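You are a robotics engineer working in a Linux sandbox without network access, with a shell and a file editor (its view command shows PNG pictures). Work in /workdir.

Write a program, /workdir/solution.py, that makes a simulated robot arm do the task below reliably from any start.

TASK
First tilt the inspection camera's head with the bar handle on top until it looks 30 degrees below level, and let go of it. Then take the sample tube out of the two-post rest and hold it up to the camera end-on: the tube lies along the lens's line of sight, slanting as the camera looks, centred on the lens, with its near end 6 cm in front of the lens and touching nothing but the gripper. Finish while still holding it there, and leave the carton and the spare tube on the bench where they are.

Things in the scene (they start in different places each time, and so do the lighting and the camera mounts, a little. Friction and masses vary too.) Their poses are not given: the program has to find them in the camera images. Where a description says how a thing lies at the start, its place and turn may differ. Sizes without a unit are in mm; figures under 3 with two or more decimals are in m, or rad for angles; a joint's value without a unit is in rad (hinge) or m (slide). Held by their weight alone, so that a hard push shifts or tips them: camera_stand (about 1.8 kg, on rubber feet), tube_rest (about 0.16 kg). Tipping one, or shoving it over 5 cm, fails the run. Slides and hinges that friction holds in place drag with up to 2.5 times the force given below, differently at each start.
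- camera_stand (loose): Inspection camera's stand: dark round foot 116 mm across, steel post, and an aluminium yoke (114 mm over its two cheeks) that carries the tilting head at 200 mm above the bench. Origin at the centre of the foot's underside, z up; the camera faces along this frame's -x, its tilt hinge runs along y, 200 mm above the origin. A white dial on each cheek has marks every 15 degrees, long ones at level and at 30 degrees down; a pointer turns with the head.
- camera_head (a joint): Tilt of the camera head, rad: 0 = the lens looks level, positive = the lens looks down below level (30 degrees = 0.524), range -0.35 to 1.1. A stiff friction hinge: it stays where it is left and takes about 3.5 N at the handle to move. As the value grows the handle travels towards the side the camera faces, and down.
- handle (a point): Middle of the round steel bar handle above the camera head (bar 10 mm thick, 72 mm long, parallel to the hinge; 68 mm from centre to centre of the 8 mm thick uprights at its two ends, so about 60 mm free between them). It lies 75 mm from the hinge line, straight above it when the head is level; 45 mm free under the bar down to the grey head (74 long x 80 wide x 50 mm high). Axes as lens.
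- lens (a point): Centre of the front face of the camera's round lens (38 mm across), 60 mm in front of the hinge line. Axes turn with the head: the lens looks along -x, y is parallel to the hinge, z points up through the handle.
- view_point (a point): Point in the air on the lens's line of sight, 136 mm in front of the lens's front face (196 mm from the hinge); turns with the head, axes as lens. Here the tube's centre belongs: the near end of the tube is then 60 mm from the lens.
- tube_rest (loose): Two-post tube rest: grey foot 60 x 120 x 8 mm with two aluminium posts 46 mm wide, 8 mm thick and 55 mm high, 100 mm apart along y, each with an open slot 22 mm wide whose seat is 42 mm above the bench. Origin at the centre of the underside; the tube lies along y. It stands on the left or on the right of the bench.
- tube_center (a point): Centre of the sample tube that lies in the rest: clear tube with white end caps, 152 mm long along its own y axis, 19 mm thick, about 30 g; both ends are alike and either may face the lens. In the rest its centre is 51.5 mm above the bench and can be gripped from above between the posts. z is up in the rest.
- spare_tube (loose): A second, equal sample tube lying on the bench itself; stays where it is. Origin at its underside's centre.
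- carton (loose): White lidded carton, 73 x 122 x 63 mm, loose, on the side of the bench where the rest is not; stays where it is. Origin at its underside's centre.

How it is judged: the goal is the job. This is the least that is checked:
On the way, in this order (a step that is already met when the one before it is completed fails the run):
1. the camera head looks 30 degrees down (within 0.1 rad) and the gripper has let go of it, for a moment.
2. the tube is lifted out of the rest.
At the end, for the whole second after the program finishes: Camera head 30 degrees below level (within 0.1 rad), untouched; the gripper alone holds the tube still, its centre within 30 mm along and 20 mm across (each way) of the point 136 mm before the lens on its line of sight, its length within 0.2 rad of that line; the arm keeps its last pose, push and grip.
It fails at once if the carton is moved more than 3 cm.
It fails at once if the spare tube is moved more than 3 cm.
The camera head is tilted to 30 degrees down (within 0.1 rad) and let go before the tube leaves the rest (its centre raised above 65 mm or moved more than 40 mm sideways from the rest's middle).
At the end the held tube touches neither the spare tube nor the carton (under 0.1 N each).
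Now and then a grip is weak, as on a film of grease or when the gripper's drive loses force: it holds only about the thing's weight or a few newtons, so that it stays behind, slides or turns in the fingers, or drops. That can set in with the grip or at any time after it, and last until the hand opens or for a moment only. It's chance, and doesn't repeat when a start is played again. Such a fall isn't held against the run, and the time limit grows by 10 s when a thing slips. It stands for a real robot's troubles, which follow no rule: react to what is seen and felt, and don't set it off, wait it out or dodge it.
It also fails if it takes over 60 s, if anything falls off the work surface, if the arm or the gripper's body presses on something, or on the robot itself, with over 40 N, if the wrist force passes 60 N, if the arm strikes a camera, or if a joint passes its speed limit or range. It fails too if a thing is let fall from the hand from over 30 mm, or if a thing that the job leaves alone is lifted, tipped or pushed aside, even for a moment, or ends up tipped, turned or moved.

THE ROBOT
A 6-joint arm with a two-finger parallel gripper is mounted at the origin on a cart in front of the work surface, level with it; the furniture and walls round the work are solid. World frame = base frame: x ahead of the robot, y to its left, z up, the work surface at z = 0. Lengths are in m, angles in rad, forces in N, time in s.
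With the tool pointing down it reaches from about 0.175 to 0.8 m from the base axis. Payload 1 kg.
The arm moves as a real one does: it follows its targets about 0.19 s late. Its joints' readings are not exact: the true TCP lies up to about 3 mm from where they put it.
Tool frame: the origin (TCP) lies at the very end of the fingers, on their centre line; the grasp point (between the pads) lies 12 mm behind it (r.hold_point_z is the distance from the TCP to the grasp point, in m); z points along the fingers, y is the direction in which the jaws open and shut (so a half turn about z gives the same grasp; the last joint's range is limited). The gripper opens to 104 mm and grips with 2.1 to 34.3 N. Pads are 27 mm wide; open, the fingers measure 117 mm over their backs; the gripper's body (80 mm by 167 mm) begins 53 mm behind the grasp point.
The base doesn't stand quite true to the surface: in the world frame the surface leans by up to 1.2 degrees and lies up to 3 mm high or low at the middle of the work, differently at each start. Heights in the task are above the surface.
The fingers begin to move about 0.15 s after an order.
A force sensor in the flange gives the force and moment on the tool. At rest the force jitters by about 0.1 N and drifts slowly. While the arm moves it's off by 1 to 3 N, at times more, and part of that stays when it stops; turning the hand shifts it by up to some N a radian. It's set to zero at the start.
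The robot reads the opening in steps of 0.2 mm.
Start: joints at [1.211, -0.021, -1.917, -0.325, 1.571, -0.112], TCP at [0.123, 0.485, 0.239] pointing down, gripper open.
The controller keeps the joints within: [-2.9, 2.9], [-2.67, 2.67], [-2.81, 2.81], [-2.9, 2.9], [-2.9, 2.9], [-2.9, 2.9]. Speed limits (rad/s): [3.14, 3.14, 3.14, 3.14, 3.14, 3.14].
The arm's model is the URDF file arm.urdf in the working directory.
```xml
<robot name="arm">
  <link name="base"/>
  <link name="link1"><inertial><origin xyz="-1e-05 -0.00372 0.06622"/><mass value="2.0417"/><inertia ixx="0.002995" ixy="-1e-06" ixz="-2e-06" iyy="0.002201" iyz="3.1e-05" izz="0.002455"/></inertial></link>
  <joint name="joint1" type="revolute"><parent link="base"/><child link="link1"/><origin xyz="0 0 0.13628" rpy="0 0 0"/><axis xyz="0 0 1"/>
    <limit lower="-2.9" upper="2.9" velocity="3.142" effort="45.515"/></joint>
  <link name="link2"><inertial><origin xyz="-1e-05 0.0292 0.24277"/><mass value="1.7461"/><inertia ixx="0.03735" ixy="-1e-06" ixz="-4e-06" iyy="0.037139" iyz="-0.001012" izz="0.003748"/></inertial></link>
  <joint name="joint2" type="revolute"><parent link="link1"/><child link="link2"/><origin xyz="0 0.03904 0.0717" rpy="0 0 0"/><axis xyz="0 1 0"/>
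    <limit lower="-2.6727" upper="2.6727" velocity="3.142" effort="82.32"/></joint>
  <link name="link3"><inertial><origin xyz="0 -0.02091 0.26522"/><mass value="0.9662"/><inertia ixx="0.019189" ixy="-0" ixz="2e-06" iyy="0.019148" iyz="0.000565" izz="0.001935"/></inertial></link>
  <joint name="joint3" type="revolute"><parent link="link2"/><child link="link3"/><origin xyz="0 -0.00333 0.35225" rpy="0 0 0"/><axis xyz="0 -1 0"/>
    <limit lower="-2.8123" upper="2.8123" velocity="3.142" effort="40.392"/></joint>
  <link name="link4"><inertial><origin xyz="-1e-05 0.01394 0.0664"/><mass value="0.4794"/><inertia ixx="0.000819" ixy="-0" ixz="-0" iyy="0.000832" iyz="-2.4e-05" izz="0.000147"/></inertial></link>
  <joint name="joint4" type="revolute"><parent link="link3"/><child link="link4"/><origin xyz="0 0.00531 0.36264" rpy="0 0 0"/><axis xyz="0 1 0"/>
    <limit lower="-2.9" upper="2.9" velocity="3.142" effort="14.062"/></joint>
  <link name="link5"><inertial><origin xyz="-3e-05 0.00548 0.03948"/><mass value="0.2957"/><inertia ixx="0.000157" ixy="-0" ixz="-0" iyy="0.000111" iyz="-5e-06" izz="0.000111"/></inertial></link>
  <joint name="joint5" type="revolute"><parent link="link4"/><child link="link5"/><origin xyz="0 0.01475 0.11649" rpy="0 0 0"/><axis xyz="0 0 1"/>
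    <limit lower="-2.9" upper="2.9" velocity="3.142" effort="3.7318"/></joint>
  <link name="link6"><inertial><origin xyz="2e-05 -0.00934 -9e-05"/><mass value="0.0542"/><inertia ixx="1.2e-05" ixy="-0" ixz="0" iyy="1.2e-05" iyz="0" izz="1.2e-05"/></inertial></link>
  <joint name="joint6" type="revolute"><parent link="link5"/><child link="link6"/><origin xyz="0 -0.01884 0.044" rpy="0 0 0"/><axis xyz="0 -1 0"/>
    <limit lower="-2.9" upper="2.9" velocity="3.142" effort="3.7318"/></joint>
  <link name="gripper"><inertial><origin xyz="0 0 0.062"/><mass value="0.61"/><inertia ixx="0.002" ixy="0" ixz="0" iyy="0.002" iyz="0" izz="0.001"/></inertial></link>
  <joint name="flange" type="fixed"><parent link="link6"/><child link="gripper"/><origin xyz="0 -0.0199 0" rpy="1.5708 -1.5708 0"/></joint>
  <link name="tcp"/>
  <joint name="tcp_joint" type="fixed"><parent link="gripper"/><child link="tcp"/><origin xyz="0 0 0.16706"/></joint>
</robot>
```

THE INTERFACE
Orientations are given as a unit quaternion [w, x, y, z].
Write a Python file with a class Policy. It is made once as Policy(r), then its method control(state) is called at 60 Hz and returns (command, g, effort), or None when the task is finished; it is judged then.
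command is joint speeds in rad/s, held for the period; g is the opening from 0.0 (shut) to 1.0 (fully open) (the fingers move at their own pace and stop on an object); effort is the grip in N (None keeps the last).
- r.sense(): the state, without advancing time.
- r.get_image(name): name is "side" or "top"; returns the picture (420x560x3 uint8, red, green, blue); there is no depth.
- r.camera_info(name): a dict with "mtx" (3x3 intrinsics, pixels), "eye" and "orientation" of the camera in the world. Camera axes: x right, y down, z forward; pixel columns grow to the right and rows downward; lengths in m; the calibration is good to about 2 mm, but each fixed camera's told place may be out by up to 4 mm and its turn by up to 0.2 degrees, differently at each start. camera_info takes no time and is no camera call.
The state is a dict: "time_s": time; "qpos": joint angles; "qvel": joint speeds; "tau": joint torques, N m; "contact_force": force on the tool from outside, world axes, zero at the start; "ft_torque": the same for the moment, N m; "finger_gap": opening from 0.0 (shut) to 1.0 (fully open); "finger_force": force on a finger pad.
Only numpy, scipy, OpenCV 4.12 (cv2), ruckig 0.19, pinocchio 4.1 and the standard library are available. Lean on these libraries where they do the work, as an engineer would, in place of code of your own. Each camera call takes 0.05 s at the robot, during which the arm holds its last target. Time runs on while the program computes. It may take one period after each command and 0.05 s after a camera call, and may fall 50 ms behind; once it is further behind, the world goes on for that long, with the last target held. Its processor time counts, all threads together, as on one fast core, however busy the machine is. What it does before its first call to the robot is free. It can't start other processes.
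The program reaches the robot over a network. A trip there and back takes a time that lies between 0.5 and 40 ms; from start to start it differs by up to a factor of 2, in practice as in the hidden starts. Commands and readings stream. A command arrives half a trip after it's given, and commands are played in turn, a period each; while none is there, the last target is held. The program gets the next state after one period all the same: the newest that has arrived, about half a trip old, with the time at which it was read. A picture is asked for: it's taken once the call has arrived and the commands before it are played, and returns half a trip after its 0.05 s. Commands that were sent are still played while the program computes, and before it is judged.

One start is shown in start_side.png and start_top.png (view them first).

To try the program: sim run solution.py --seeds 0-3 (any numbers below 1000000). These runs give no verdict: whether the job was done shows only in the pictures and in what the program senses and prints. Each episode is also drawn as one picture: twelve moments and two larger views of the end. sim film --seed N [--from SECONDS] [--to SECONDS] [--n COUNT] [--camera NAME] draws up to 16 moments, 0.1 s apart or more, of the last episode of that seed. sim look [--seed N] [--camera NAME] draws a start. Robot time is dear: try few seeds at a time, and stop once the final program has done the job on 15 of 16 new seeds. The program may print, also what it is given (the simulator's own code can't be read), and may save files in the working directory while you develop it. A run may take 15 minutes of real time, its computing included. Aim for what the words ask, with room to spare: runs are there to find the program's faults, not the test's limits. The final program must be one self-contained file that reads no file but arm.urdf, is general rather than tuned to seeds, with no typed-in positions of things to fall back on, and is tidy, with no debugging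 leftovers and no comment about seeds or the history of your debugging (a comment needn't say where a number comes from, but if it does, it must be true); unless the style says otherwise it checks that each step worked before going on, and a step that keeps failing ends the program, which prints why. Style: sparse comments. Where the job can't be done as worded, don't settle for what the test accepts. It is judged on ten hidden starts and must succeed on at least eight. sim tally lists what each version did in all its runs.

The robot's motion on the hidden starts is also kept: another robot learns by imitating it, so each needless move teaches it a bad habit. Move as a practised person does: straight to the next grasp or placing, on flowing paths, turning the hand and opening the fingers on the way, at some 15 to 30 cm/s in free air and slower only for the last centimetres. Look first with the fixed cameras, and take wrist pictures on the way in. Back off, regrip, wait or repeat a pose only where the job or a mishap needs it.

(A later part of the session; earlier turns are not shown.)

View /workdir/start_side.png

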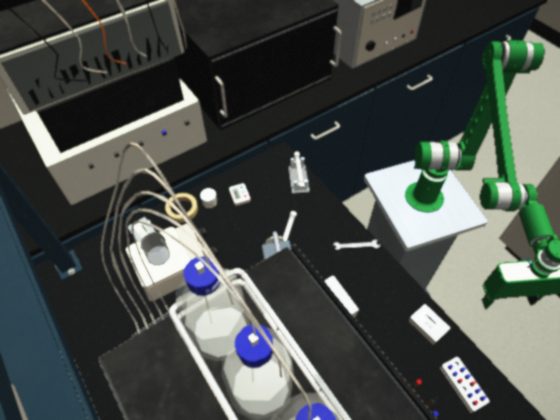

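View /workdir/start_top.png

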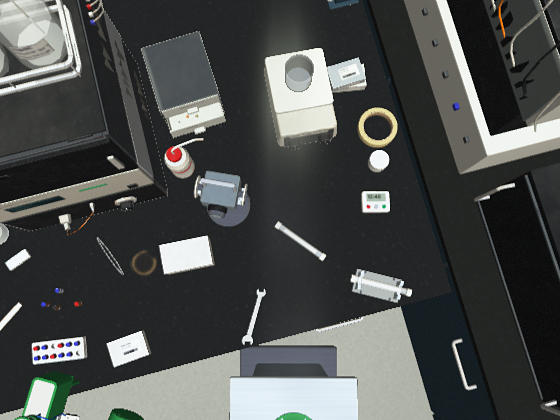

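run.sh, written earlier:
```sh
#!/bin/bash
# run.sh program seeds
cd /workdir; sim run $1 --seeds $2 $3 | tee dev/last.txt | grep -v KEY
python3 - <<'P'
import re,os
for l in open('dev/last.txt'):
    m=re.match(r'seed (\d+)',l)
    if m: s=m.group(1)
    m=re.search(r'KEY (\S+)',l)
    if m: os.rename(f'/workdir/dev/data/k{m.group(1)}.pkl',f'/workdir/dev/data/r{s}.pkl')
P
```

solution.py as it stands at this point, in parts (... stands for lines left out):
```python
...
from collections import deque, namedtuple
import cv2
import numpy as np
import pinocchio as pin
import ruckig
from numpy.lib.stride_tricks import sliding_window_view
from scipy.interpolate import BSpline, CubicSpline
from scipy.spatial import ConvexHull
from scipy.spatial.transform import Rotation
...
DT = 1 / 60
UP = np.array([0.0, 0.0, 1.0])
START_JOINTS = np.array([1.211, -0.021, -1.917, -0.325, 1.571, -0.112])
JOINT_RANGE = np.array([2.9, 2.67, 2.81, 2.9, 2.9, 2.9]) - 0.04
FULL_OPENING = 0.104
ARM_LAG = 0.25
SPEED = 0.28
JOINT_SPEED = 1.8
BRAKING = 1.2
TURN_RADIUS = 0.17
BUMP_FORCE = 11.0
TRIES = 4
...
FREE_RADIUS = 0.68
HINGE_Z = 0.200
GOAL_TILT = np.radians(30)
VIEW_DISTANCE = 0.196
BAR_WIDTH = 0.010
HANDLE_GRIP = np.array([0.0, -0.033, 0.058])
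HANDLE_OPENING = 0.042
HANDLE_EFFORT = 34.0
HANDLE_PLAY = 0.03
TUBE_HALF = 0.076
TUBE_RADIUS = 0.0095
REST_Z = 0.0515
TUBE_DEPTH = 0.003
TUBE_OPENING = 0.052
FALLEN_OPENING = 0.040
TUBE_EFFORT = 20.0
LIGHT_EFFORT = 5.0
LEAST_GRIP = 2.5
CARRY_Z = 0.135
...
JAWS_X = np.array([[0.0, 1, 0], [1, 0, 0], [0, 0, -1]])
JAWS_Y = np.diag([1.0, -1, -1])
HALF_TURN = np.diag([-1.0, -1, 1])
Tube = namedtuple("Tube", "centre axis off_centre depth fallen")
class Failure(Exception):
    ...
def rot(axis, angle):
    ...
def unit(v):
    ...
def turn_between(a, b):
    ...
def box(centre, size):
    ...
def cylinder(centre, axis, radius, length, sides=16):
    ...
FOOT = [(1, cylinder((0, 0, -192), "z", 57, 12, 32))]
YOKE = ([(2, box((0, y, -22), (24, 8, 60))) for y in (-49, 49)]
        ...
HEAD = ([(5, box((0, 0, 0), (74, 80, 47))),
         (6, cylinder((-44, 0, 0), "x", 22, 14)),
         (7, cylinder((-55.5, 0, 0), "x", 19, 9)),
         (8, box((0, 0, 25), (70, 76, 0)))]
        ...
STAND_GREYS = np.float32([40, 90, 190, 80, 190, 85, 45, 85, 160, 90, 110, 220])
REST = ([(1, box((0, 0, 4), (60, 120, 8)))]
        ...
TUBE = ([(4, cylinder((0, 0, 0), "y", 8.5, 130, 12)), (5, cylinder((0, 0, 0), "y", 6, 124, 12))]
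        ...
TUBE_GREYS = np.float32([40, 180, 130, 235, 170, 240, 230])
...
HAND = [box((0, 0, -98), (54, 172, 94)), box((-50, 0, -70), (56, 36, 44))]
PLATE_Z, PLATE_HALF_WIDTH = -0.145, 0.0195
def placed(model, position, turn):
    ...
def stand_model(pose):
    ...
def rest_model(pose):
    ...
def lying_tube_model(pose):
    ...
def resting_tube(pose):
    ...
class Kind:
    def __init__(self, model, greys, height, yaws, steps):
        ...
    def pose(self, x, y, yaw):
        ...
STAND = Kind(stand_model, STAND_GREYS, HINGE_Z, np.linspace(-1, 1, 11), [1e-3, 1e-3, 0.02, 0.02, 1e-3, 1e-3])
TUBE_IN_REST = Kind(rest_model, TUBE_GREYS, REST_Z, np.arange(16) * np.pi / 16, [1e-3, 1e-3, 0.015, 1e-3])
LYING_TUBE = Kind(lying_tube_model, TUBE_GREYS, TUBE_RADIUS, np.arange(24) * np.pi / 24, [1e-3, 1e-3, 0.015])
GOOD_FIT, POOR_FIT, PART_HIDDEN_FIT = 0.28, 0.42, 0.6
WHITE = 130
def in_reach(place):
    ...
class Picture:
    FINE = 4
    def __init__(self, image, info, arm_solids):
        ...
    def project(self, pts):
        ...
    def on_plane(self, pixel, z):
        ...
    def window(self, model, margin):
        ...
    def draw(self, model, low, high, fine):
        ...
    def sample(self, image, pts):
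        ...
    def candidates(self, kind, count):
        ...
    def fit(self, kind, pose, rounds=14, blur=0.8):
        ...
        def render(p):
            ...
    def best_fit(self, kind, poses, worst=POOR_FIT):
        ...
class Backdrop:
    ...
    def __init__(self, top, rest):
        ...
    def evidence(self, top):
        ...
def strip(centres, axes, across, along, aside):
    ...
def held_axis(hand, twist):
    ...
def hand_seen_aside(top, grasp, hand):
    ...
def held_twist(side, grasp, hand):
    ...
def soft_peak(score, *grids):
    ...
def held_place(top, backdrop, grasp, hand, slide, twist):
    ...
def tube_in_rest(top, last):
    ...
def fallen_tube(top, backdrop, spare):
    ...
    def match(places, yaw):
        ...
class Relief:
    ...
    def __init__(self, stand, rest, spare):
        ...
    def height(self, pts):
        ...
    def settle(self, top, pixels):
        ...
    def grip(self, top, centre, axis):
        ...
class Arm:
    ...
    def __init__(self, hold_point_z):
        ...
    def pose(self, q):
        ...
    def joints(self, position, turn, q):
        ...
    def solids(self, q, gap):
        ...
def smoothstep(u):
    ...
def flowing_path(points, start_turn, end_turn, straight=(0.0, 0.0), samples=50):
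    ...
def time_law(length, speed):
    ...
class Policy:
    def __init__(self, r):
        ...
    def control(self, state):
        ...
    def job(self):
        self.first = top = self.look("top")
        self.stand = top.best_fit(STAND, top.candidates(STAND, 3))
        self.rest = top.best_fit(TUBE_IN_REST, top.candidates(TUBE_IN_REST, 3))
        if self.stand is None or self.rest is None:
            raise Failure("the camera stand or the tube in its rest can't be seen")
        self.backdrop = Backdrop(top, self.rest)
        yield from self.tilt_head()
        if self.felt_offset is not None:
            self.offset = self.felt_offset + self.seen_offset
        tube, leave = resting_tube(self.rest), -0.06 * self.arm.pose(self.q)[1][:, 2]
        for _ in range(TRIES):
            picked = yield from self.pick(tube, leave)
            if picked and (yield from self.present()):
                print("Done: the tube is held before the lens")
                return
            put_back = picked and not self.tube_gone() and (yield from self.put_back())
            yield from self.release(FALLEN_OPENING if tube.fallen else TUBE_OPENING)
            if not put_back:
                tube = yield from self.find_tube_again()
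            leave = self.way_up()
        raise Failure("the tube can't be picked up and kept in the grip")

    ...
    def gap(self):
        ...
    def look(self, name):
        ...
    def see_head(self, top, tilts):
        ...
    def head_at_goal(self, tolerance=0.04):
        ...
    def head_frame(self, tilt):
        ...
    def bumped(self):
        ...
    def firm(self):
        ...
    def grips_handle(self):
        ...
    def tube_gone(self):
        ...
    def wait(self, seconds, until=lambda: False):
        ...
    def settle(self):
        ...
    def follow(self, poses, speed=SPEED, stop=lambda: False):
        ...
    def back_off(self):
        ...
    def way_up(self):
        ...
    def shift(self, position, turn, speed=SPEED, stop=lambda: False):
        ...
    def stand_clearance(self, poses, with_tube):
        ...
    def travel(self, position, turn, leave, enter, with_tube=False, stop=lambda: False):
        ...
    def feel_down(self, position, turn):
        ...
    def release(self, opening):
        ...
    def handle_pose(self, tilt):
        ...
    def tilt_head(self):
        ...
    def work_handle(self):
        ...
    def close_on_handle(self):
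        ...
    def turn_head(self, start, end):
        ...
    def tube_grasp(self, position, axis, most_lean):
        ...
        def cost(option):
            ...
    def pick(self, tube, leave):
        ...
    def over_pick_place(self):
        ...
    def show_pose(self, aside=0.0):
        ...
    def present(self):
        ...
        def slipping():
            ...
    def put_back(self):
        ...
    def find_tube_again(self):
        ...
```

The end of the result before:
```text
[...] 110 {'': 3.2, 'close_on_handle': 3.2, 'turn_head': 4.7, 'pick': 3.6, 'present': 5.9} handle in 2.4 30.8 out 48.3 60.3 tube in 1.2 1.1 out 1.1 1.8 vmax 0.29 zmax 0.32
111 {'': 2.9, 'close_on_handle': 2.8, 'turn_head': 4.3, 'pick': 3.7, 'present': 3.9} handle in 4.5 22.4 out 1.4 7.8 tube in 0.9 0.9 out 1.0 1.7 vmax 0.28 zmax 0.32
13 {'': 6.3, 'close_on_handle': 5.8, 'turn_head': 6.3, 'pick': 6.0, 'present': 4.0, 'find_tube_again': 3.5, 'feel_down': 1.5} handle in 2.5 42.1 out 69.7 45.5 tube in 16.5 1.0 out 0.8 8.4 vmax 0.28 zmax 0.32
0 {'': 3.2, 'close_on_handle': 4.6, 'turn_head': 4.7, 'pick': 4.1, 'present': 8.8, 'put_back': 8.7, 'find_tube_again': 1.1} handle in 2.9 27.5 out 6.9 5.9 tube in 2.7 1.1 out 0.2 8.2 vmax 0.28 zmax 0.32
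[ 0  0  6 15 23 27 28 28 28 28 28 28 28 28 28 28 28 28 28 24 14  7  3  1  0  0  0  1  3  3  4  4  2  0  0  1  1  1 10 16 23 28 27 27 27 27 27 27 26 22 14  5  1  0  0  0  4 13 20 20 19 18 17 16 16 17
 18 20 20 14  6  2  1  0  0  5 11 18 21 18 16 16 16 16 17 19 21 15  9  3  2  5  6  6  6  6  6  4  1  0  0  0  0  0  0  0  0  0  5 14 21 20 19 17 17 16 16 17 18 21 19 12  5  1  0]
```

```bash
cd /workdir; cat > dev/t9.py <<'E'
import sys,pickle;sys.path.insert(0,'.')
from solution import *
from scipy.spatial import cKDTree
np.set_printoptions(precision=1,suppress=True,linewidth=200)
A=Arm(.0115)
def fill(b,h=.006):
    lo,hi=b.min(0),b.max(0);return np.stack(np.meshgrid(*[np.linspace(l,u,int((u-l)/h)+2) for l,u in zip(lo,hi)]),-1).reshape(-1,3)
ER=Kind(lambda p:rest_model([*p,0])[:len(REST)],TUBE_GREYS[:4],0,[],[1e-3,1e-3,.015])
for s in sys.argv[1:]:
    log,ex=pickle.load(open(f'dev/data/r{s}.pkl','rb'));sp=ex['sp'];H=np.r_[sp[:2],.2]+ex['pics'][-1][7];S=rot('z',sp[2])
    pts=np.vstack([fill(p,.004)@(S@rot('y',-sp[3])).T+H for _,p in HEAD]+[fill(p,.004)@S.T+H for _,p in YOKE]);T=cKDTree(pts)
    body=np.vstack([fill(b,.01) for b in HAND]);o={}
    for ph in('pick','present'):
        L=[l for l in log if l['ph']==ph][::3];db=[];df=[];hp=[]
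        for l in L:
            g,R=A.pose(l['qpos']);w=body@R.T+g;db.append(T.query(w)[0].min())
            f=np.vstack([fill(box((0,k*(52*l['finger_gap']+4),-20),(27,8,64))) for k in(-1,1)]+([fill(box((0,0,0),(152,19,19)))] if ph=='present' else []))
            df.append(T.query(f@R.T+g)[0].min());d=w[:,:2]-[.612,.329];hp.append(np.maximum(-d@[.966,.259],-d@[-.259,.966]).min())
        o[ph]=np.array([min(db),min(df[8:]),min(hp)])*1e3
    mk=lambda p:Picture(p[2],p[3],A.solids(p[4],p[5]));first=mk(ex['pics'][0]);last=mk([p for p in ex['pics'] if p[0]=='top'][-1])
    r0=first.best_fit(TUBE_IN_REST,first.candidates(TUBE_IN_REST,3));c=np.r_[r0[:2]-r0[3]*rot('z',r0[2])[:2,1],r0[2]];r1,_=last.fit(ER,c)
    print(s,'clear body/fingers/instrument',*o.values(),'rest moved',(r1-c)*[1e3,1e3,57],'tilt %.3f'%sp[3])
E
OMP_NUM_THREADS=1 python3 dev/t9.py $(seq 100 111) 0 13 14
```

```text
100 clear body/fingers/instrument [ 28.9   8.6 185.5] [112.5  57.2 122.8] rest moved [-4.  -0.1  0.1] tilt 0.527
101 clear body/fingers/instrument [ 28.5   4.5 250.6] [ 48.5  54.  233.2] rest moved [-0.   0.7 -0.7] tilt 0.526
102 clear body/fingers/instrument [ 29.    9.3 299.6] [ 90.4  58.1 212.4] rest moved [ 0.4 -0.2  0.1] tilt 0.517
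103 clear body/fingers/instrument [ 28.3   7.7 209. ] [106.7  53.7 222.2] rest moved [ 0.1 -0.1 -0. ] tilt 0.522
104 clear body/fingers/instrument [28.1  7.4 71.4] [77.2 60.2 71.4] rest moved [ 3.5  2.  -1.4] tilt 0.511
105 clear body/fingers/instrument [24.6  4.2 38.8] [59.6 51.2 40. ] rest moved [-0.1  0.1  0. ] tilt 0.515
106 clear body/fingers/instrument [ 27.1   7.1 288. ] [113.1  57.2 199.8] rest moved [-1.1 -0.4 -0.3] tilt 0.519
107 clear body/fingers/instrument [ 27.7   8.5 137.6] [108.2  58.6 161. ] rest moved [ 0.5 -0.1  0.1] tilt 0.526
108 clear body/fingers/instrument [26.6  8.7 94. ] [ 97.3  61.2 136.1] rest moved [ 0.2 -0.2  0. ] tilt 0.529
109 clear body/fingers/instrument [ 28.    5.2 218.2] [100.9  56.6 185.4] rest moved [-3.4 -1.4 -0. ] tilt 0.529
110 clear body/fingers/instrument [21.2  3.1 53.1] [54.8 59.8 54.1] rest moved [-0.4 -0.1  0.5] tilt 0.504
111 clear body/fingers/instrument [ 26.6   8.3 383.9] [112.8  59.7 281. ] rest moved [0.  0.  0.3] tilt 0.544
0 clear body/fingers/instrument [27.4  9.2 20.7] [103.7  58.5  20.5] rest moved [-0.1  0.3 -0. ] tilt 0.509
13 clear body/fingers/instrument [27.7  0.6 95. ] [39.6 37.6 95. ] rest moved [1.6 0.7 0.3] tilt 0.520
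14 clear body/fingers/instrument [ 26.4   4.8 223.6] [ 47.4  58.7 234.9] rest moved [ 0.2  0.4 -0.2] tilt 0.532
```

```bash
cd /workdir; sed -i 's/-0.06 \* self.arm.pose(self.q)\[1\]\[:, 2\]/-0.08 * self.arm.pose(self.q)[1][:, 2]/' solution.py; cat solution.py dev/wrap.py > dev/p.py; dev/run.sh dev/p.py 109,111,13 | grep -v -e drawn -e close_on -e ' fit '; OMP_NUM_THREADS=1 python3 dev/t9.py 109 111 13; sed -n '1,/^class Policy/p' solution.py; python3 -m pyflakes solution.py; awk 'length>120' solution.py
```

```text
seed 109: ran (13.14 s, 0.21 s of it while the program computed)
  peaks (forces smoothed over 0.04 s; joint_speed as a share of its limit): {'wrist_N': 9.12, 'joint_speed': 0.57}
  printed:
      4.22-5.74 turn_head -> True gap 7.6 ff 34.0
      6.08-8.78 pick -> True gap 18.7 ff 18.7
        held_twist -0.039922018532562054 0.040s
        held_place [np.float64(-0.0004142989998775655), np.float64(0.0025888201492731172)] 0.028s
      8.78-11.80 present -> True gap 18.7 ff 20.0
    Done: the tube is held before the lens
        offset [-2.3466  7.7051 -0.0091] q [ 0.07  0.4  -2.48 -1.84  1.48  0.15] t 11.8
seed 111: ran (13.22 s, 0.35 s of it while the program computed)
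  peaks (forces smoothed over 0.04 s; joint_speed as a share of its limit): {'wrist_N': 5.77, 'joint_speed': 0.54}
  printed:
      4.62-6.04 turn_head -> True gap 7.8 ff 34.0
      6.47-9.18 pick -> True gap 18.7 ff 18.7
        held_twist 0.010353557914493869 0.036s
        held_place [np.float64(-0.0056350973949475655), np.float64(0.0019677771303634596)] 0.024s
      9.18-11.88 present -> True gap 18.7 ff 20.0
    Done: the tube is held before the lens
        offset [ 1.124   8.5691 -0.0048] q [-0.45  0.37 -2.49 -1.76  1.84 -0.48] t 11.88
seed 13: ran (13.69 s, 0.23 s of it while the program computed)
  peaks (forces smoothed over 0.04 s; joint_speed as a share of its limit): {'wrist_N': 10.48, 'joint_speed': 0.43}
  printed:
      4.58-6.41 turn_head -> True gap 8.4 ff 34.1
      6.72-9.38 pick -> True gap 24.6 ff 20.4
        held_twist 0.009618527396795888 0.028s
        held_place [np.float64(-0.0019620536683466376), np.float64(-0.0037637174238881947)] 0.028s
      9.38-12.36 present -> True gap 24.4 ff 20.0
    Done: the tube is held before the lens
        offset [-5.1831  0.0795 -0.0012] q [-0.12  0.4  -2.41 -1.75  1.56  0.01] t 12.36
3 run
109 clear body/fingers/instrument [ 28.1  16.3 219.2] [100.8  56.4 182.3] rest moved [-0.3 -0.5 -0.1] tilt 0.529
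111 clear body/fingers/instrument [ 26.6  17.1 383.9] [113.6  60.7 284. ] rest moved [-1.5  0.3  0.3] tilt 0.544
13 clear body/fingers/instrument [ 27.9   1.8 125.5] [ 50.2  50.7 126.6] rest moved [ 1.4  0.6 -0. ] tilt 0.522
"""Tilt the inspection camera 30 degrees down, then hold the sample tube end-on before its lens."""
from collections import deque, namedtuple

import cv2
import numpy as np
import pinocchio as pin
import ruckig
from numpy.lib.stride_tricks import sliding_window_view
from scipy.interpolate import BSpline, CubicSpline
from scipy.spatial import ConvexHull
from scipy.spatial.transform import Rotation

cv2.setNumThreads(1)

DT = 1 / 60
UP = np.array([0.0, 0.0, 1.0])

START_JOINTS = np.array([1.211, -0.021, -1.917, -0.325, 1.571, -0.112])
JOINT_RANGE = np.array([2.9, 2.67, 2.81, 2.9, 2.9, 2.9]) - 0.04
FULL_OPENING = 0.104
ARM_LAG = 0.25
SPEED = 0.28
JOINT_SPEED = 1.8
BRAKING = 1.2
TURN_RADIUS = 0.17
BUMP_FORCE = 11.0
TRIES = 4
# Tall equipment stands on the bench beyond this distance from the base.
FREE_RADIUS = 0.68

HINGE_Z = 0.200
GOAL_TILT = np.radians(30)
VIEW_DISTANCE = 0.196
BAR_WIDTH = 0.010
HANDLE_GRIP = np.array([0.0, -0.033, 0.058])
HANDLE_OPENING = 0.042
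HANDLE_EFFORT = 34.0
HANDLE_PLAY = 0.03

TUBE_HALF = 0.076
TUBE_RADIUS = 0.0095
REST_Z = 0.0515
TUBE_DEPTH = 0.003
TUBE_OPENING = 0.052
FALLEN_OPENING = 0.040
TUBE_EFFORT = 20.0
LIGHT_EFFORT = 5.0
LEAST_GRIP = 2.5
CARRY_Z = 0.135

# Hand pointing down, with the jaws closing along x or along y.
JAWS_X = np.array([[0.0, 1, 0], [1, 0, 0], [0, 0, -1]])
JAWS_Y = np.diag([1.0, -1, -1])
HALF_TURN = np.diag([-1.0, -1, 1])


# Where a tube lies, how far from its centre to grip it, and how far its axis goes behind the grasp point.
Tube = namedtuple("Tube", "centre axis off_centre depth fallen")


class Failure(Exception):
    pass


def rot(axis, angle):
    return pin.exp3(np.eye(3)["xyz".index(axis)] * angle)


def unit(v):
    return v / np.linalg.norm(v)


def turn_between(a, b):
    return np.linalg.norm(pin.log3(a.T @ b))


# ---------------------------------------------------------------- models

def box(centre, size):
    corners = np.array([[i, j, k] for i in (-1, 1) for j in (-1, 1) for k in (-1, 1)])
    return (np.array(centre) + corners * np.array(size) / 2) / 1000


def cylinder(centre, axis, radius, length, sides=16):
    angles = np.linspace(0, 2 * np.pi, sides, endpoint=False)
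    pts = [[h, radius * np.cos(a), radius * np.sin(a)] for h in (-length / 2, length / 2) for a in angles]
    return (np.array(centre) + np.roll(pts, "xyz".index(axis), axis=1)) / 1000


# A model lists (colour patch, convex solid), lowest first, with sizes in mm. Patch 0 is the bench.
FOOT = [(1, cylinder((0, 0, -192), "z", 57, 12, 32))]
YOKE = ([(2, box((0, y, -22), (24, 8, 60))) for y in (-49, 49)]
        + [(3, box((0, y, 5), (14, 12, 10))) for y in (-47, 47)]
        + [(4, cylinder((0, y, 0), "y", 25, 2.5)) for y in (-55, 55)])
HEAD = ([(5, box((0, 0, 0), (74, 80, 47))),
         (6, cylinder((-44, 0, 0), "x", 22, 14)),
         (7, cylinder((-55.5, 0, 0), "x", 19, 9)),
         (8, box((0, 0, 25), (70, 76, 0)))]
        + [(9, cylinder((0, y, 50), "z", 4, 50, 8)) for y in (-34, 34)]
        + [(10, cylinder((0, 0, 75), "y", 5, 72, 12)), (11, cylinder((0, 0, 77), "y", 3, 72, 8))])
STAND_GREYS = np.float32([40, 90, 190, 80, 190, 85, 45, 85, 160, 90, 110, 220])

REST = ([(1, box((0, 0, 4), (60, 120, 8)))]
        + [(2, box((0, y, 25), (46, 8, 34))) for y in (-50, 50)]
        + [(2, box((x, y, 48), (12, 8, 14))) for x in (-17, 17) for y in (-50, 50)]
        + [(3, box((x, y, 55), (12, 8, 0))) for x in (-17, 17) for y in (-50, 50)])
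TUBE = ([(4, cylinder((0, 0, 0), "y", 8.5, 130, 12)), (5, cylinder((0, 0, 0), "y", 6, 124, 12))]
        + [(6, cylinder((0, y, 0), "y", 9.5, 13, 12)) for y in (-69.5, 69.5)])
TUBE_GREYS = np.float32([40, 180, 130, 235, 170, 240, 230])

# Gripper body and the housing on its side, about the grasp point.
HAND = [box((0, 0, -98), (54, 172, 94)), box((-50, 0, -70), (56, 36, 44))]
PLATE_Z, PLATE_HALF_WIDTH = -0.145, 0.0195


def placed(model, position, turn):
    return [(patch, pts @ turn.T + position) for patch, pts in model]


def stand_model(pose):
    """The foot's shift from under the hinge takes up the bench's lean."""
    x, y, yaw, tilt, foot_dx, foot_dy = pose
    hinge, turn = np.array([x, y, HINGE_Z]), rot("z", yaw)
    return (placed(FOOT, hinge + [foot_dx, foot_dy, 0], turn) + placed(YOKE, hinge, turn)
            + placed(HEAD, hinge, turn @ rot("y", -tilt)))


def rest_model(pose):
    x, y, yaw, slide = pose
    turn = rot("z", yaw)
    return (placed(REST, np.array([x, y, 0]) - slide * turn[:, 1], turn)
            + placed(TUBE, np.array([x, y, REST_Z]), turn))


def lying_tube_model(pose):
    return placed(TUBE, np.array([pose[0], pose[1], TUBE_RADIUS]), rot("z", pose[2]))


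def resting_tube(pose):
    return Tube(np.r_[pose[:2], REST_Z], rot("z", pose[2])[:, 1], 0.0, TUBE_DEPTH, False)


class Kind:
    def __init__(self, model, greys, height, yaws, steps):
        self.model, self.greys, self.height, self.yaws = model, greys, height, yaws
        self.steps = np.array(steps)

    def pose(self, x, y, yaw):
        return np.r_[x, y, yaw, np.zeros(len(self.steps) - 3)]


STAND = Kind(stand_model, STAND_GREYS, HINGE_Z, np.linspace(-1, 1, 11), [1e-3, 1e-3, 0.02, 0.02, 1e-3, 1e-3])
TUBE_IN_REST = Kind(rest_model, TUBE_GREYS, REST_Z, np.arange(16) * np.pi / 16, [1e-3, 1e-3, 0.015, 1e-3])
LYING_TUBE = Kind(lying_tube_model, TUBE_GREYS, TUBE_RADIUS, np.arange(24) * np.pi / 24, [1e-3, 1e-3, 0.015])
GOOD_FIT, POOR_FIT, PART_HIDDEN_FIT = 0.28, 0.42, 0.6
WHITE = 130


def in_reach(place):
    return place[0] > 0.1 and 0.2 < np.hypot(*place[:2]) < 0.8


# ---------------------------------------------------------------- vision

class Picture:
    FINE = 4

    def __init__(self, image, info, arm_solids):
        self.rgb = image.astype(np.float32)
        self.grey = self.rgb.mean(axis=2)
        self.white = self.rgb.min(axis=2)
        self.eye = np.array(info["eye"])
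        self.matrix = np.array(info["mtx"]) @ Rotation.from_quat(np.roll(info["orientation"], -1)).as_matrix().T
        self.size = np.array(self.grey.shape[::-1])
        self.clear = self.draw([(1, solid) for solid in arm_solids], 0 * self.size, self.size, 1) == 0

    def project(self, pts):
        p = (pts - self.eye) @ self.matrix.T
        return p[..., :2] / p[..., 2:]

    def on_plane(self, pixel, z):
        ray = np.linalg.solve(self.matrix, [pixel[0], pixel[1], 1.0])
        return self.eye + ray * (z - self.eye[2]) / ray[2]

    def window(self, model, margin):
        uv = self.project(np.vstack([pts for _, pts in model]))
        low = np.clip(np.floor(uv.min(axis=0)) - margin, 0, self.size - 2).astype(int)
        return low, np.clip(np.ceil(uv.max(axis=0)) + margin, low + 2, self.size).astype(int)

    def draw(self, model, low, high, fine):
        out = np.zeros((high - low)[::-1] * fine, np.uint8)
        for patch, pts in model:
            uv = (self.project(pts) - low + 0.5) * fine - 0.5
            cv2.fillConvexPoly(out, cv2.convexHull(np.rint(uv * 16).astype(np.int32)), patch, cv2.LINE_8, 4)
        return out

    def sample(self, image, pts):
        uv = self.project(pts).astype(np.float32).reshape(len(pts), -1, 2)
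        return cv2.remap(image, uv, None, cv2.INTER_LINEAR).reshape(pts.shape[:-1])

    def candidates(self, kind, count):
        """Poses within reach at which a rough drawing of the thing matches best."""
        scene = np.sqrt(cv2.pyrDown(self.grey))
        middle = self.on_plane(self.size / 2, kind.height)
        best, best_yaw = np.zeros_like(scene), np.zeros_like(scene)
        for yaw in kind.yaws:
            model = kind.model(kind.pose(middle[0], middle[1], yaw))
            low, high = self.window(model, 4)
            drawing = np.sqrt(cv2.pyrDown(kind.greys[self.draw(model, low, high, 1)]))
            score = cv2.matchTemplate(scene, drawing, cv2.TM_CCOEFF_NORMED)
            score = cv2.warpAffine(score, np.c_[np.eye(2), (self.size / 2 - low) / 2], scene.shape[::-1])
            best_yaw[score > best] = yaw
            best = np.maximum(best, score)
        rows, cols = np.nonzero((best == cv2.dilate(best, np.ones((7, 7)))) & (best > 0.4))
        poses = [kind.pose(*self.on_plane((2 * cols[k], 2 * rows[k]), kind.height)[:2], best_yaw[rows[k], cols[k]])
                 for k in np.argsort(-best[rows, cols])]
        return [pose for pose in poses if in_reach(pose)][:count]

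    def fit(self, kind, pose, rounds=14, blur=0.8):
        """Fit the drawn model to the pixels, solving for each patch's colour. Returns pose and misfit."""
        pose = np.array(pose, float)
        low, high = self.window(kind.model(pose), 6)
        (w, h), n, count = high - low, self.FINE, len(kind.greys)
        part = np.s_[low[1]:high[1], low[0]:high[0]]
        seen = cv2.GaussianBlur(self.rgb[part], (0, 0), blur).reshape(-1, 3)
        weight = clear = self.clear[part].ravel().astype(np.float32)
        cell = (np.arange(h * n)[:, None] // n * w + np.arange(w * n) // n) * count
        palette = np.zeros((256, 1, 3), np.uint8)

        def render(p):
            fine = cv2.applyColorMap(self.draw(kind.model(p), low, high, n), palette)
            small = cv2.resize(fine, (w, h), interpolation=cv2.INTER_AREA).astype(np.float32)
            return cv2.GaussianBlur(small, (0, 0), blur).ravel()

        for _ in range(rounds):
            cover = np.bincount((cell + self.draw(kind.model(pose), low, high, n)).ravel(), minlength=w * h * count)
            cover = cv2.GaussianBlur(cover.reshape(h, w, count).astype(np.float32) / n**2, (0, 0), blur)
            cover = cover.reshape(-1, count)
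            for _ in range(2):
                weighted = cover.T * weight
                colours = np.linalg.solve(weighted @ cover + 0.05 * np.eye(count),
                                          weighted @ seen + 0.05 * kind.greys[:, None]).clip(0, 255)
                error = seen - cover @ colours
                weight = clear / (1 + (error**2).mean(axis=1) / 20**2)
            palette[:count, 0] = np.rint(colours)
            jac = np.array([render(pose + d) - render(pose - d) for d in np.diag(kind.steps)]) / 2
            weighted = jac * np.repeat(weight, 3)
            step = np.linalg.solve(weighted @ jac.T + 200 * np.eye(len(pose)), weighted @ error.ravel())
            pose += kind.steps * step.clip(-4, 4)
            if np.abs(step).max() < 0.1:
                break
        near = (cover[:, 0] < 0.98) & (clear > 0)
        if near.sum() < 100:
            return pose, np.inf
        unexplained = np.abs(error[near]).mean() / (np.abs(seen[near] - seen[near].mean(axis=0)).mean() + 1)
        return pose, unexplained + 0.5 * (1 - np.corrcoef(colours.mean(axis=1), kind.greys)[0, 1])

    def best_fit(self, kind, poses, worst=POOR_FIT):
        """The best fit from any of the starting poses, or None if it is a poor one."""
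        best, least = None, worst
        for start in poses:
            pose, misfit = self.fit(kind, start)
            if misfit < least:
                best, least = pose, misfit
            if least < GOOD_FIT:
                break
        return best


class Backdrop:
    """The first top picture with the tube painted out, to tell where the tube shows later."""

    def __init__(self, top, rest):
        model, whole = rest_model(rest), (0 * top.size, top.size, 1)
        full, bare = top.draw(model, *whole), top.draw(model[:len(REST)], *whole)
        self.tube_white = np.median(top.white[full == 5])
        behind = np.select([bare == 0, bare == 1], [np.percentile(top.white, 25), np.median(top.white[full == 1])],
                           self.tube_white)
        painted = cv2.dilate((full > 3).astype(np.uint8), np.ones((3, 3))) > 0
        self.white = np.where(top.clear, np.where(painted, behind, top.white), self.tube_white)

    def evidence(self, top):
        """Per pixel: 1 where it looks like tube, -1 where it looks as before, 0 where there is no telling."""
        contrast = np.maximum(self.tube_white - self.white, 1)
        vote = np.clip(4 * (top.white - self.white) / contrast - 2, -1, 1)
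        return (vote * np.clip((contrast - 10) / 40, 0, 1) * top.clear).astype(np.float32)


def strip(centres, axes, across, along, aside):
    """Grids of points on tubes, indexed by (..., distance along, distance aside)."""
    line = centres[..., None, :] + along[:, None] * axes[..., None, :]
    return line[..., None, :] + np.array(aside)[:, None] * across


def held_axis(hand, twist):
    return np.multiply.outer(np.cos(twist), hand[:, 0]) - np.multiply.outer(np.sin(twist), hand[:, 2])


def hand_seen_aside(top, grasp, hand):
    """How far along its x the top camera sees the hand, by the edges of the white plate on its back."""
    shifts = np.linspace(-0.015, 0.015, 61)
    centres = grasp + PLATE_Z * hand[:, 2] + shifts[:, None] * hand[:, 0]
    edges = PLATE_HALF_WIDTH * np.array([-1, -1, 1, 1]) + [-0.002, 0.002, -0.002, 0.002]
    white = top.sample(top.white, strip(centres, hand[:, 1], hand[:, 0], np.linspace(0.04, 0.068, 15), edges))
    contrast = white.mean(axis=1) @ [-0.5, 0.5, 0.5, -0.5]
    return soft_peak(contrast / 4, shifts)[0] if contrast.max() > 40 else 0.0


def held_twist(side, grasp, hand):
    """How far the tube has turned between the pads, from its centre line in the side view; None if unclear."""
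    along, aside = np.arange(-0.075, 0.0751, 0.002), np.arange(-0.018, 0.0181, 0.001)
    shifts, run = np.arange(-0.018, 0.019, 0.003), 13
    readings = []
    for twist in np.linspace(-0.9, 0.9, 13):
        axis = held_axis(hand, twist)
        across = unit(np.cross(side.eye - grasp, axis))
        cuts = side.sample(side.white, strip(grasp + shifts[:, None] * across, axis, across, along, aside))
        profile = np.maximum(cuts - 0.6 * WHITE, 0)
        light = profile.sum(axis=2) + 1e-6
        whole = (cuts.max(axis=2) > WHITE) & (profile[..., 0] + profile[..., -1] == 0)
        light, whole, middle = (sliding_window_view(a, run, axis=1) for a in (light, whole, profile @ aside / light))
        # Only an evenly lit, straight stretch counts: a tube that is partly hidden would seem to slant.
        t = along[:run] - along[:run].mean()
        slope = middle @ t / (t @ t)
        bend = np.std(middle - slope[..., None] * t, axis=2)
        good = whole.all(axis=2) & (np.ptp(light, axis=2) < 0.15 * light.mean(axis=2)) & (bend < 0.00025)
        lever = held_axis(hand, twist + np.pi / 2) @ across
        turns = np.arctan(slope[good] / lever)
        readings += list(twist + turns[np.abs(turns) < 0.15])
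    if len(readings) < 4 or np.ptp(np.percentile(readings, [10, 90])) > 0.1:
        return None
    return np.median(readings)


def soft_peak(score, *grids):
    """Weighted mean of each grid's values round the score's peak."""
    weights = np.exp((score - score.max()) / 2)
    return [np.sum(weights * values) / weights.sum() for values in np.meshgrid(*grids, indexing="ij")]


def held_place(top, backdrop, grasp, hand, slide, twist):
    """How far the top camera sees the tube's centre along its axis and aside from the grasp point, or None."""
    slides, shifts = np.linspace(-0.06, 0.06, 61), np.linspace(-0.014, 0.014, 15)
    axis = held_axis(hand, twist)
    centres = grasp + slides[:, None, None] * axis + shifts[:, None] * hand[:, 1]
    # The slanting end face makes the outline a little longer than the axis.
    along = np.linspace(-1, 1, 78) * (TUBE_HALF + 0.002)
    score = top.sample(backdrop.evidence(top), strip(centres, axis, hand[:, 1], along, [-0.007, 0, 0.007]))
    score = score.sum(axis=(2, 3))
    if np.ptp(score) < 20:
        return None
    return soft_peak(score - 200 * np.abs(slides - slide)[:, None] - (shifts / 0.006)**2, slides, shifts)


def tube_in_rest(top, last):
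    """Pose of the tube if it lies in the rest: white all along, and sticking out over the dark bench."""
    x, y, yaw, slide = last
    across, axis = rot("z", yaw).T[:2]
    starts = [[x + d * axis[0], y + d * axis[1], yaw, slide + d] for d in (0, -0.018, 0.018)]
    pose = top.best_fit(TUBE_IN_REST, starts, PART_HIDDEN_FIT)
    if pose is None:
        return None
    across, axis = rot("z", pose[2]).T[:2]
    pts = strip(np.r_[pose[:2], REST_Z], axis, across, np.linspace(-0.072, 0.072, 49), [-0.018, 0, 0.018])
    visible = top.sample(top.clear.astype(np.float32), pts).min(axis=1) > 0.99
    white = top.sample(top.white, pts)[visible]
    sticking_out = (white[:, 1] > WHITE) & (white[:, [0, 2]].max(axis=1) < 0.7 * WHITE)
    return pose if sticking_out.sum() >= 3 and np.mean(white[:, 1] > WHITE) > 0.93 else None


def fallen_tube(top, backdrop, spare):
    """Pixels of the two ends of a tube that has newly appeared with both ends in view, or None."""
    evidence = backdrop.evidence(top)

    def match(places, yaw):
        across, axis = rot("z", yaw).T[:2]
        along, aside = np.linspace(-0.075, 0.075, 51), [-0.016, -0.004, 0.004, 0.016]
        seen = top.sample(evidence, strip(places, axis, across, along, aside))
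        return seen[..., 1:3].mean(axis=(-2, -1)) - 0.5 * seen[..., [0, 3]].clip(0).mean(axis=(-2, -1))

    rows, cols = np.nonzero(cv2.blur(evidence, (3, 3)) > 0.3)
    places = [top.on_plane(uv, TUBE_RADIUS) for uv in list(zip(cols, rows))[::len(rows) // 500 + 1]]
    places = np.array([place for place in places if in_reach(place)])
    if not len(places):
        return None
    yaws = np.arange(48) * np.pi / 48
    score = np.array([match(places, yaw) for yaw in yaws])
    if spare is not None:
        parallel, near = np.abs(np.sin(yaws - spare[2])) < 0.3, np.linalg.norm(places[:, :2] - spare[:2], axis=1) < 0.014
        score[np.outer(parallel, near)] = -1
    i, j = np.unravel_index(score.argmax(), score.shape)
    across, axis = rot("z", yaws[i]).T[:2]
    turns, slides, shifts = np.linspace(-0.08, 0.08, 9), np.linspace(-0.02, 0.02, 21), np.linspace(-0.006, 0.006, 9)
    nearby = places[j] + slides[:, None, None] * axis + shifts[:, None] * across
    score = np.array([match(nearby, yaws[i] + turn) for turn in turns])
    turn, slide, shift = soft_peak(100 * score, turns, slides, shifts)
    centre, half = places[j] + slide * axis + shift * across, TUBE_HALF * rot("z", yaws[i] + turn)[:, 1]
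    ends_in_view = top.sample(top.clear.astype(np.float32), centre + np.outer([-1.1, -0.9, 0.9, 1.1], half)).min() > 0.9
    return top.project(np.array([centre - half, centre + half])) if ends_in_view and score.max() > 0.35 else None


class Relief:
    """Heights of the things on the bench that a fallen tube may lie on."""

    def __init__(self, stand, rest, spare):
        self.foot = stand[:2]
        self.solids = rest_model(rest)[:len(REST)] + (lying_tube_model(spare) if spare is not None else [])

    def height(self, pts):
        flat = pts[..., :2].reshape(-1, 2)
        z = np.where(np.linalg.norm(flat - self.foot, axis=1) < 0.058, 0.014, 0.0)
        for _, solid in self.solids:
            sides = ConvexHull(solid[:, :2]).equations
            z = np.maximum(z, solid[:, 2].max() * np.all(flat @ sides[:, :2].T + sides[:, 2] < 0, axis=1))
        return z.reshape(pts.shape[:-1])

    def settle(self, top, pixels):
        """Centre and axis of a tube seen between two pixels: of the lies its supports allow, the one that fits."""
        share = np.linspace(0.03, 0.97, 39)
        a, b = np.meshgrid(np.arange(19), np.arange(20, 39))
        best, least = None, np.inf
        for guess in ((0.01, 0.01), (0.01, 0.07), (0.07, 0.01), (0.06, 0.06)):
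            heights = np.array(guess)
            for _ in range(3):
                ends = np.array([top.on_plane(pixel, z) for pixel, z in zip(pixels, heights)])
                across = unit(np.cross(ends[1] - ends[0], UP))
                under = self.height(strip(ends[0], ends[1] - ends[0], across, share, [-0.003, 0, 0.003])).max(axis=1)
                # It rests on the pair of points, one each side of its centre, that holds the centre highest.
                slope = (under[b] - under[a]) / (share[b] - share[a])
                middle = under[a] + slope * (0.5 - share[a])
                k = np.unravel_index(middle.argmax(), middle.shape)
                heights = middle[k] + TUBE_RADIUS + slope[k] * np.array([-0.5, 0.5])
            mismatch = np.abs(heights - ends[:, 2]).max() - 0.02 * heights.mean()
            if mismatch < least:
                best, least = np.c_[ends[:, :2], heights], mismatch
        return best.mean(axis=0), unit(best[1] - best[0])

    def grip(self, top, centre, axis):
        """Where along a fallen tube the fingers find most room, and how deep they can take it."""
        across = unit(np.cross(axis, UP))
        places, aside = np.linspace(-0.035, 0.035, 15), np.arange(0.012, 0.032, 0.004)
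        pts = strip(centre + places[:, None] * axis, axis, across, np.linspace(-0.018, 0.018, 10), np.r_[-aside, aside])
        ground = self.height(pts)
        tip_room = (pts[..., 2] - ground).min(axis=(1, 2)) - 0.004
        unknown = (top.sample(top.white, pts * [1, 1, 0]) > WHITE) & (ground == 0)
        cost = 20 * np.maximum(0.006 - tip_room, 0) + 0.5 * unknown[..., [1, 2, 3, 6, 7, 8]].mean(axis=(1, 2))
        k = np.argmin(cost + 0.4 * np.abs(places))
        return places[k], np.clip(tip_room[k], 0.0, 0.018)


# ---------------------------------------------------------------- arm

class Arm:
    """Kinematics of the grasp point."""

    def __init__(self, hold_point_z):
        self.model = pin.buildModelFromUrdf("arm.urdf")
        self.data = self.model.createData()
        self.tcp = self.model.getFrameId("tcp")
        self.hold = hold_point_z

    def pose(self, q):
        pin.framesForwardKinematics(self.model, self.data, q)
        frame = self.data.oMf[self.tcp]
        return frame.translation - self.hold * frame.rotation[:, 2], frame.rotation.copy()

    def joints(self, position, turn, q):
        tip, q = position + self.hold * turn[:, 2], q.copy()
        for _ in range(30):
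            jac = pin.computeFrameJacobian(self.model, self.data, q, self.tcp, pin.LOCAL_WORLD_ALIGNED)
            frame = pin.updateFramePlacement(self.model, self.data, self.tcp)
            error = np.r_[tip - frame.translation, pin.log3(turn @ frame.rotation.T)]
            if np.abs(error).max() < 1e-6:
                return q if np.all(np.abs(q) < JOINT_RANGE) else None
            q += np.clip(jac.T @ np.linalg.solve(jac @ jac.T + 1e-6 * np.eye(6), error), -0.3, 0.3)
        return None

    def solids(self, q, gap):
        """Convex solids that together cover the arm in a picture."""
        position, turn = self.pose(q)
        fingers = [box((0, side * (500 * gap + 5), -22), (30, 12, 70)) for side in (-1, 1)]
        ball = np.vstack([cylinder((0, 0, 0), axis, 52, 40, 8) for axis in "xyz"])
        spots = [np.zeros(3)] + [self.data.oMi[k].translation.copy() for k in range(2, 7)] + [position - 0.14 * turn[:, 2]]
        sizes = [1.7, 1.7, 1.5, 1.5, 0.8, 0.8, 0.7]
        balls = [spot + size * ball for spot, size in zip(spots, sizes)]
        return [s @ turn.T + position for s in HAND + fingers] + [np.vstack(pair) for pair in zip(balls, balls[1:])]


def smoothstep(u):
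    u = np.clip(u, 0, 1)
    return u * u * (3 - 2 * u)


def flowing_path(points, start_turn, end_turn, straight=(0.0, 0.0), samples=50):
    """Poses along a spline. The hand turns between the straight stretches at the two ends."""
    degree = min(3, len(points) - 1)
    knots = np.r_[[0] * degree, np.linspace(0, 1, len(points) - degree + 1), [1] * degree]
    dense = BSpline(knots, np.array(points), degree)(np.linspace(0, 1, 400))
    length = np.r_[0, np.cumsum(np.linalg.norm(np.diff(dense, axis=0), axis=1) + 1e-9)]
    at = np.linspace(0, length[-1], samples)
    positions = np.stack([np.interp(at, length, column) for column in dense.T], axis=1)
    share = smoothstep((at - straight[0]) / (length[-1] - sum(straight)))
    twist = pin.log3(start_turn.T @ end_turn)
    return [(p, start_turn @ pin.exp3(twist * u)) for p, u in zip(positions, share)]


def time_law(length, speed):
    wish, trajectory = ruckig.InputParameter(1), ruckig.Trajectory(1)
    wish.current_position, wish.target_position = [0.0], [length]
    wish.max_velocity, wish.max_acceleration, wish.max_jerk = [speed], [0.6], [3.0]
    ruckig.Ruckig(1).calculate(wish, trajectory)
    ticks = np.arange(1, np.ceil(trajectory.duration / DT) + 1) * DT
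    return [trajectory.at_time(min(t, trajectory.duration))[0][0] for t in ticks]


# ---------------------------------------------------------------- the job

class Policy:
        parallel, near = np.abs(np.sin(yaws - spare[2])) < 0.3, np.linalg.norm(places[:, :2] - spare[:2], axis=1) < 0.014
        spots = [np.zeros(3)] + [self.data.oMi[k].translation.copy() for k in range(2, 7)] + [position - 0.14 * turn[:, 2]]
```

```bash
cd /workdir; python3 - <<'E'
import sys,pickle;sys.path.insert(0,'.')
from solution import *
np.set_printoptions(precision=0,suppress=True,linewidth=200)
A=Arm(.0115);log,ex=pickle.load(open('dev/data/r13.pkl','rb'));sp=ex['sp'];H=np.r_[sp[:2],.2]+ex['pics'][-1][7];S=rot('z',sp[2]);Hd=S@rot('y',-sp[3])
for l in [l for l in log if l['ph']=='pick'][:120:6]:
    g,R=A.pose(l['qpos']);gc,_=A.pose(l['qc']);print(1e3*Hd.T@(g+.0115*R[:,2]-H),1e3*S.T@(g-H),1e3*S.T@(gc-H),round(l['finger_gap']*104))
E
```

```text
[ -4. -33.  47.] [-33. -33.  49.] [-33. -32.  49.] 15
[ -5. -34.  46.] [-33. -34.  47.] [-33. -32.  50.] 40
[ -5. -36.  46.] [-33. -35.  47.] [-35. -32.  54.] 50
[ -5. -35.  46.] [-34. -35.  47.] [-41. -32.  62.] 52
[ -5. -35.  51.] [-36. -35.  51.] [-49. -32.  76.] 52
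[ -5. -34.  61.] [-41. -34.  60.] [-62. -28.  93.] 52
[ -5. -33.  76.] [-48. -33.  73.] [-75.  -8.  89.] 52
[ -8. -26.  92.] [-59. -26.  86.] [-80.  13.  73.] 52
[-17. -11.  97.] [-69. -11.  85.] [-84.  33.  55.] 52
[-29.   8.  91.] [-77.   8.  74.] [-87.  52.  37.] 52
[-41.  30.  81.] [-82.  29.  59.] [-90.  71.  19.] 52
[-53.  49.  68.] [-86.  49.  42.] [-93.  90.   1.] 52
[-65.  69.  54.] [-89.  68.  24.] [-96. 109. -18.] 52
[-76.  88.  40.] [-92.  87.   6.] [-98. 128. -37.] 52
[-88. 107.  25.] [-94. 105. -12.] [-99. 146. -56.] 52
[-101.  126.   10.] [-97. 124. -32.] [-98. 163. -78.] 52
[-112.  144.   -7.] [-99. 142. -52.] [ -92.  175. -101.] 52
[-121.  161.  -26.] [-97. 158. -73.] [ -83.  182. -121.] 52
[-128.  173.  -47.] [-93. 171. -94.] [ -76.  186. -136.] 52
[-132.  182.  -67.] [ -86.  179. -114.] [ -71.  188. -146.] 52
```

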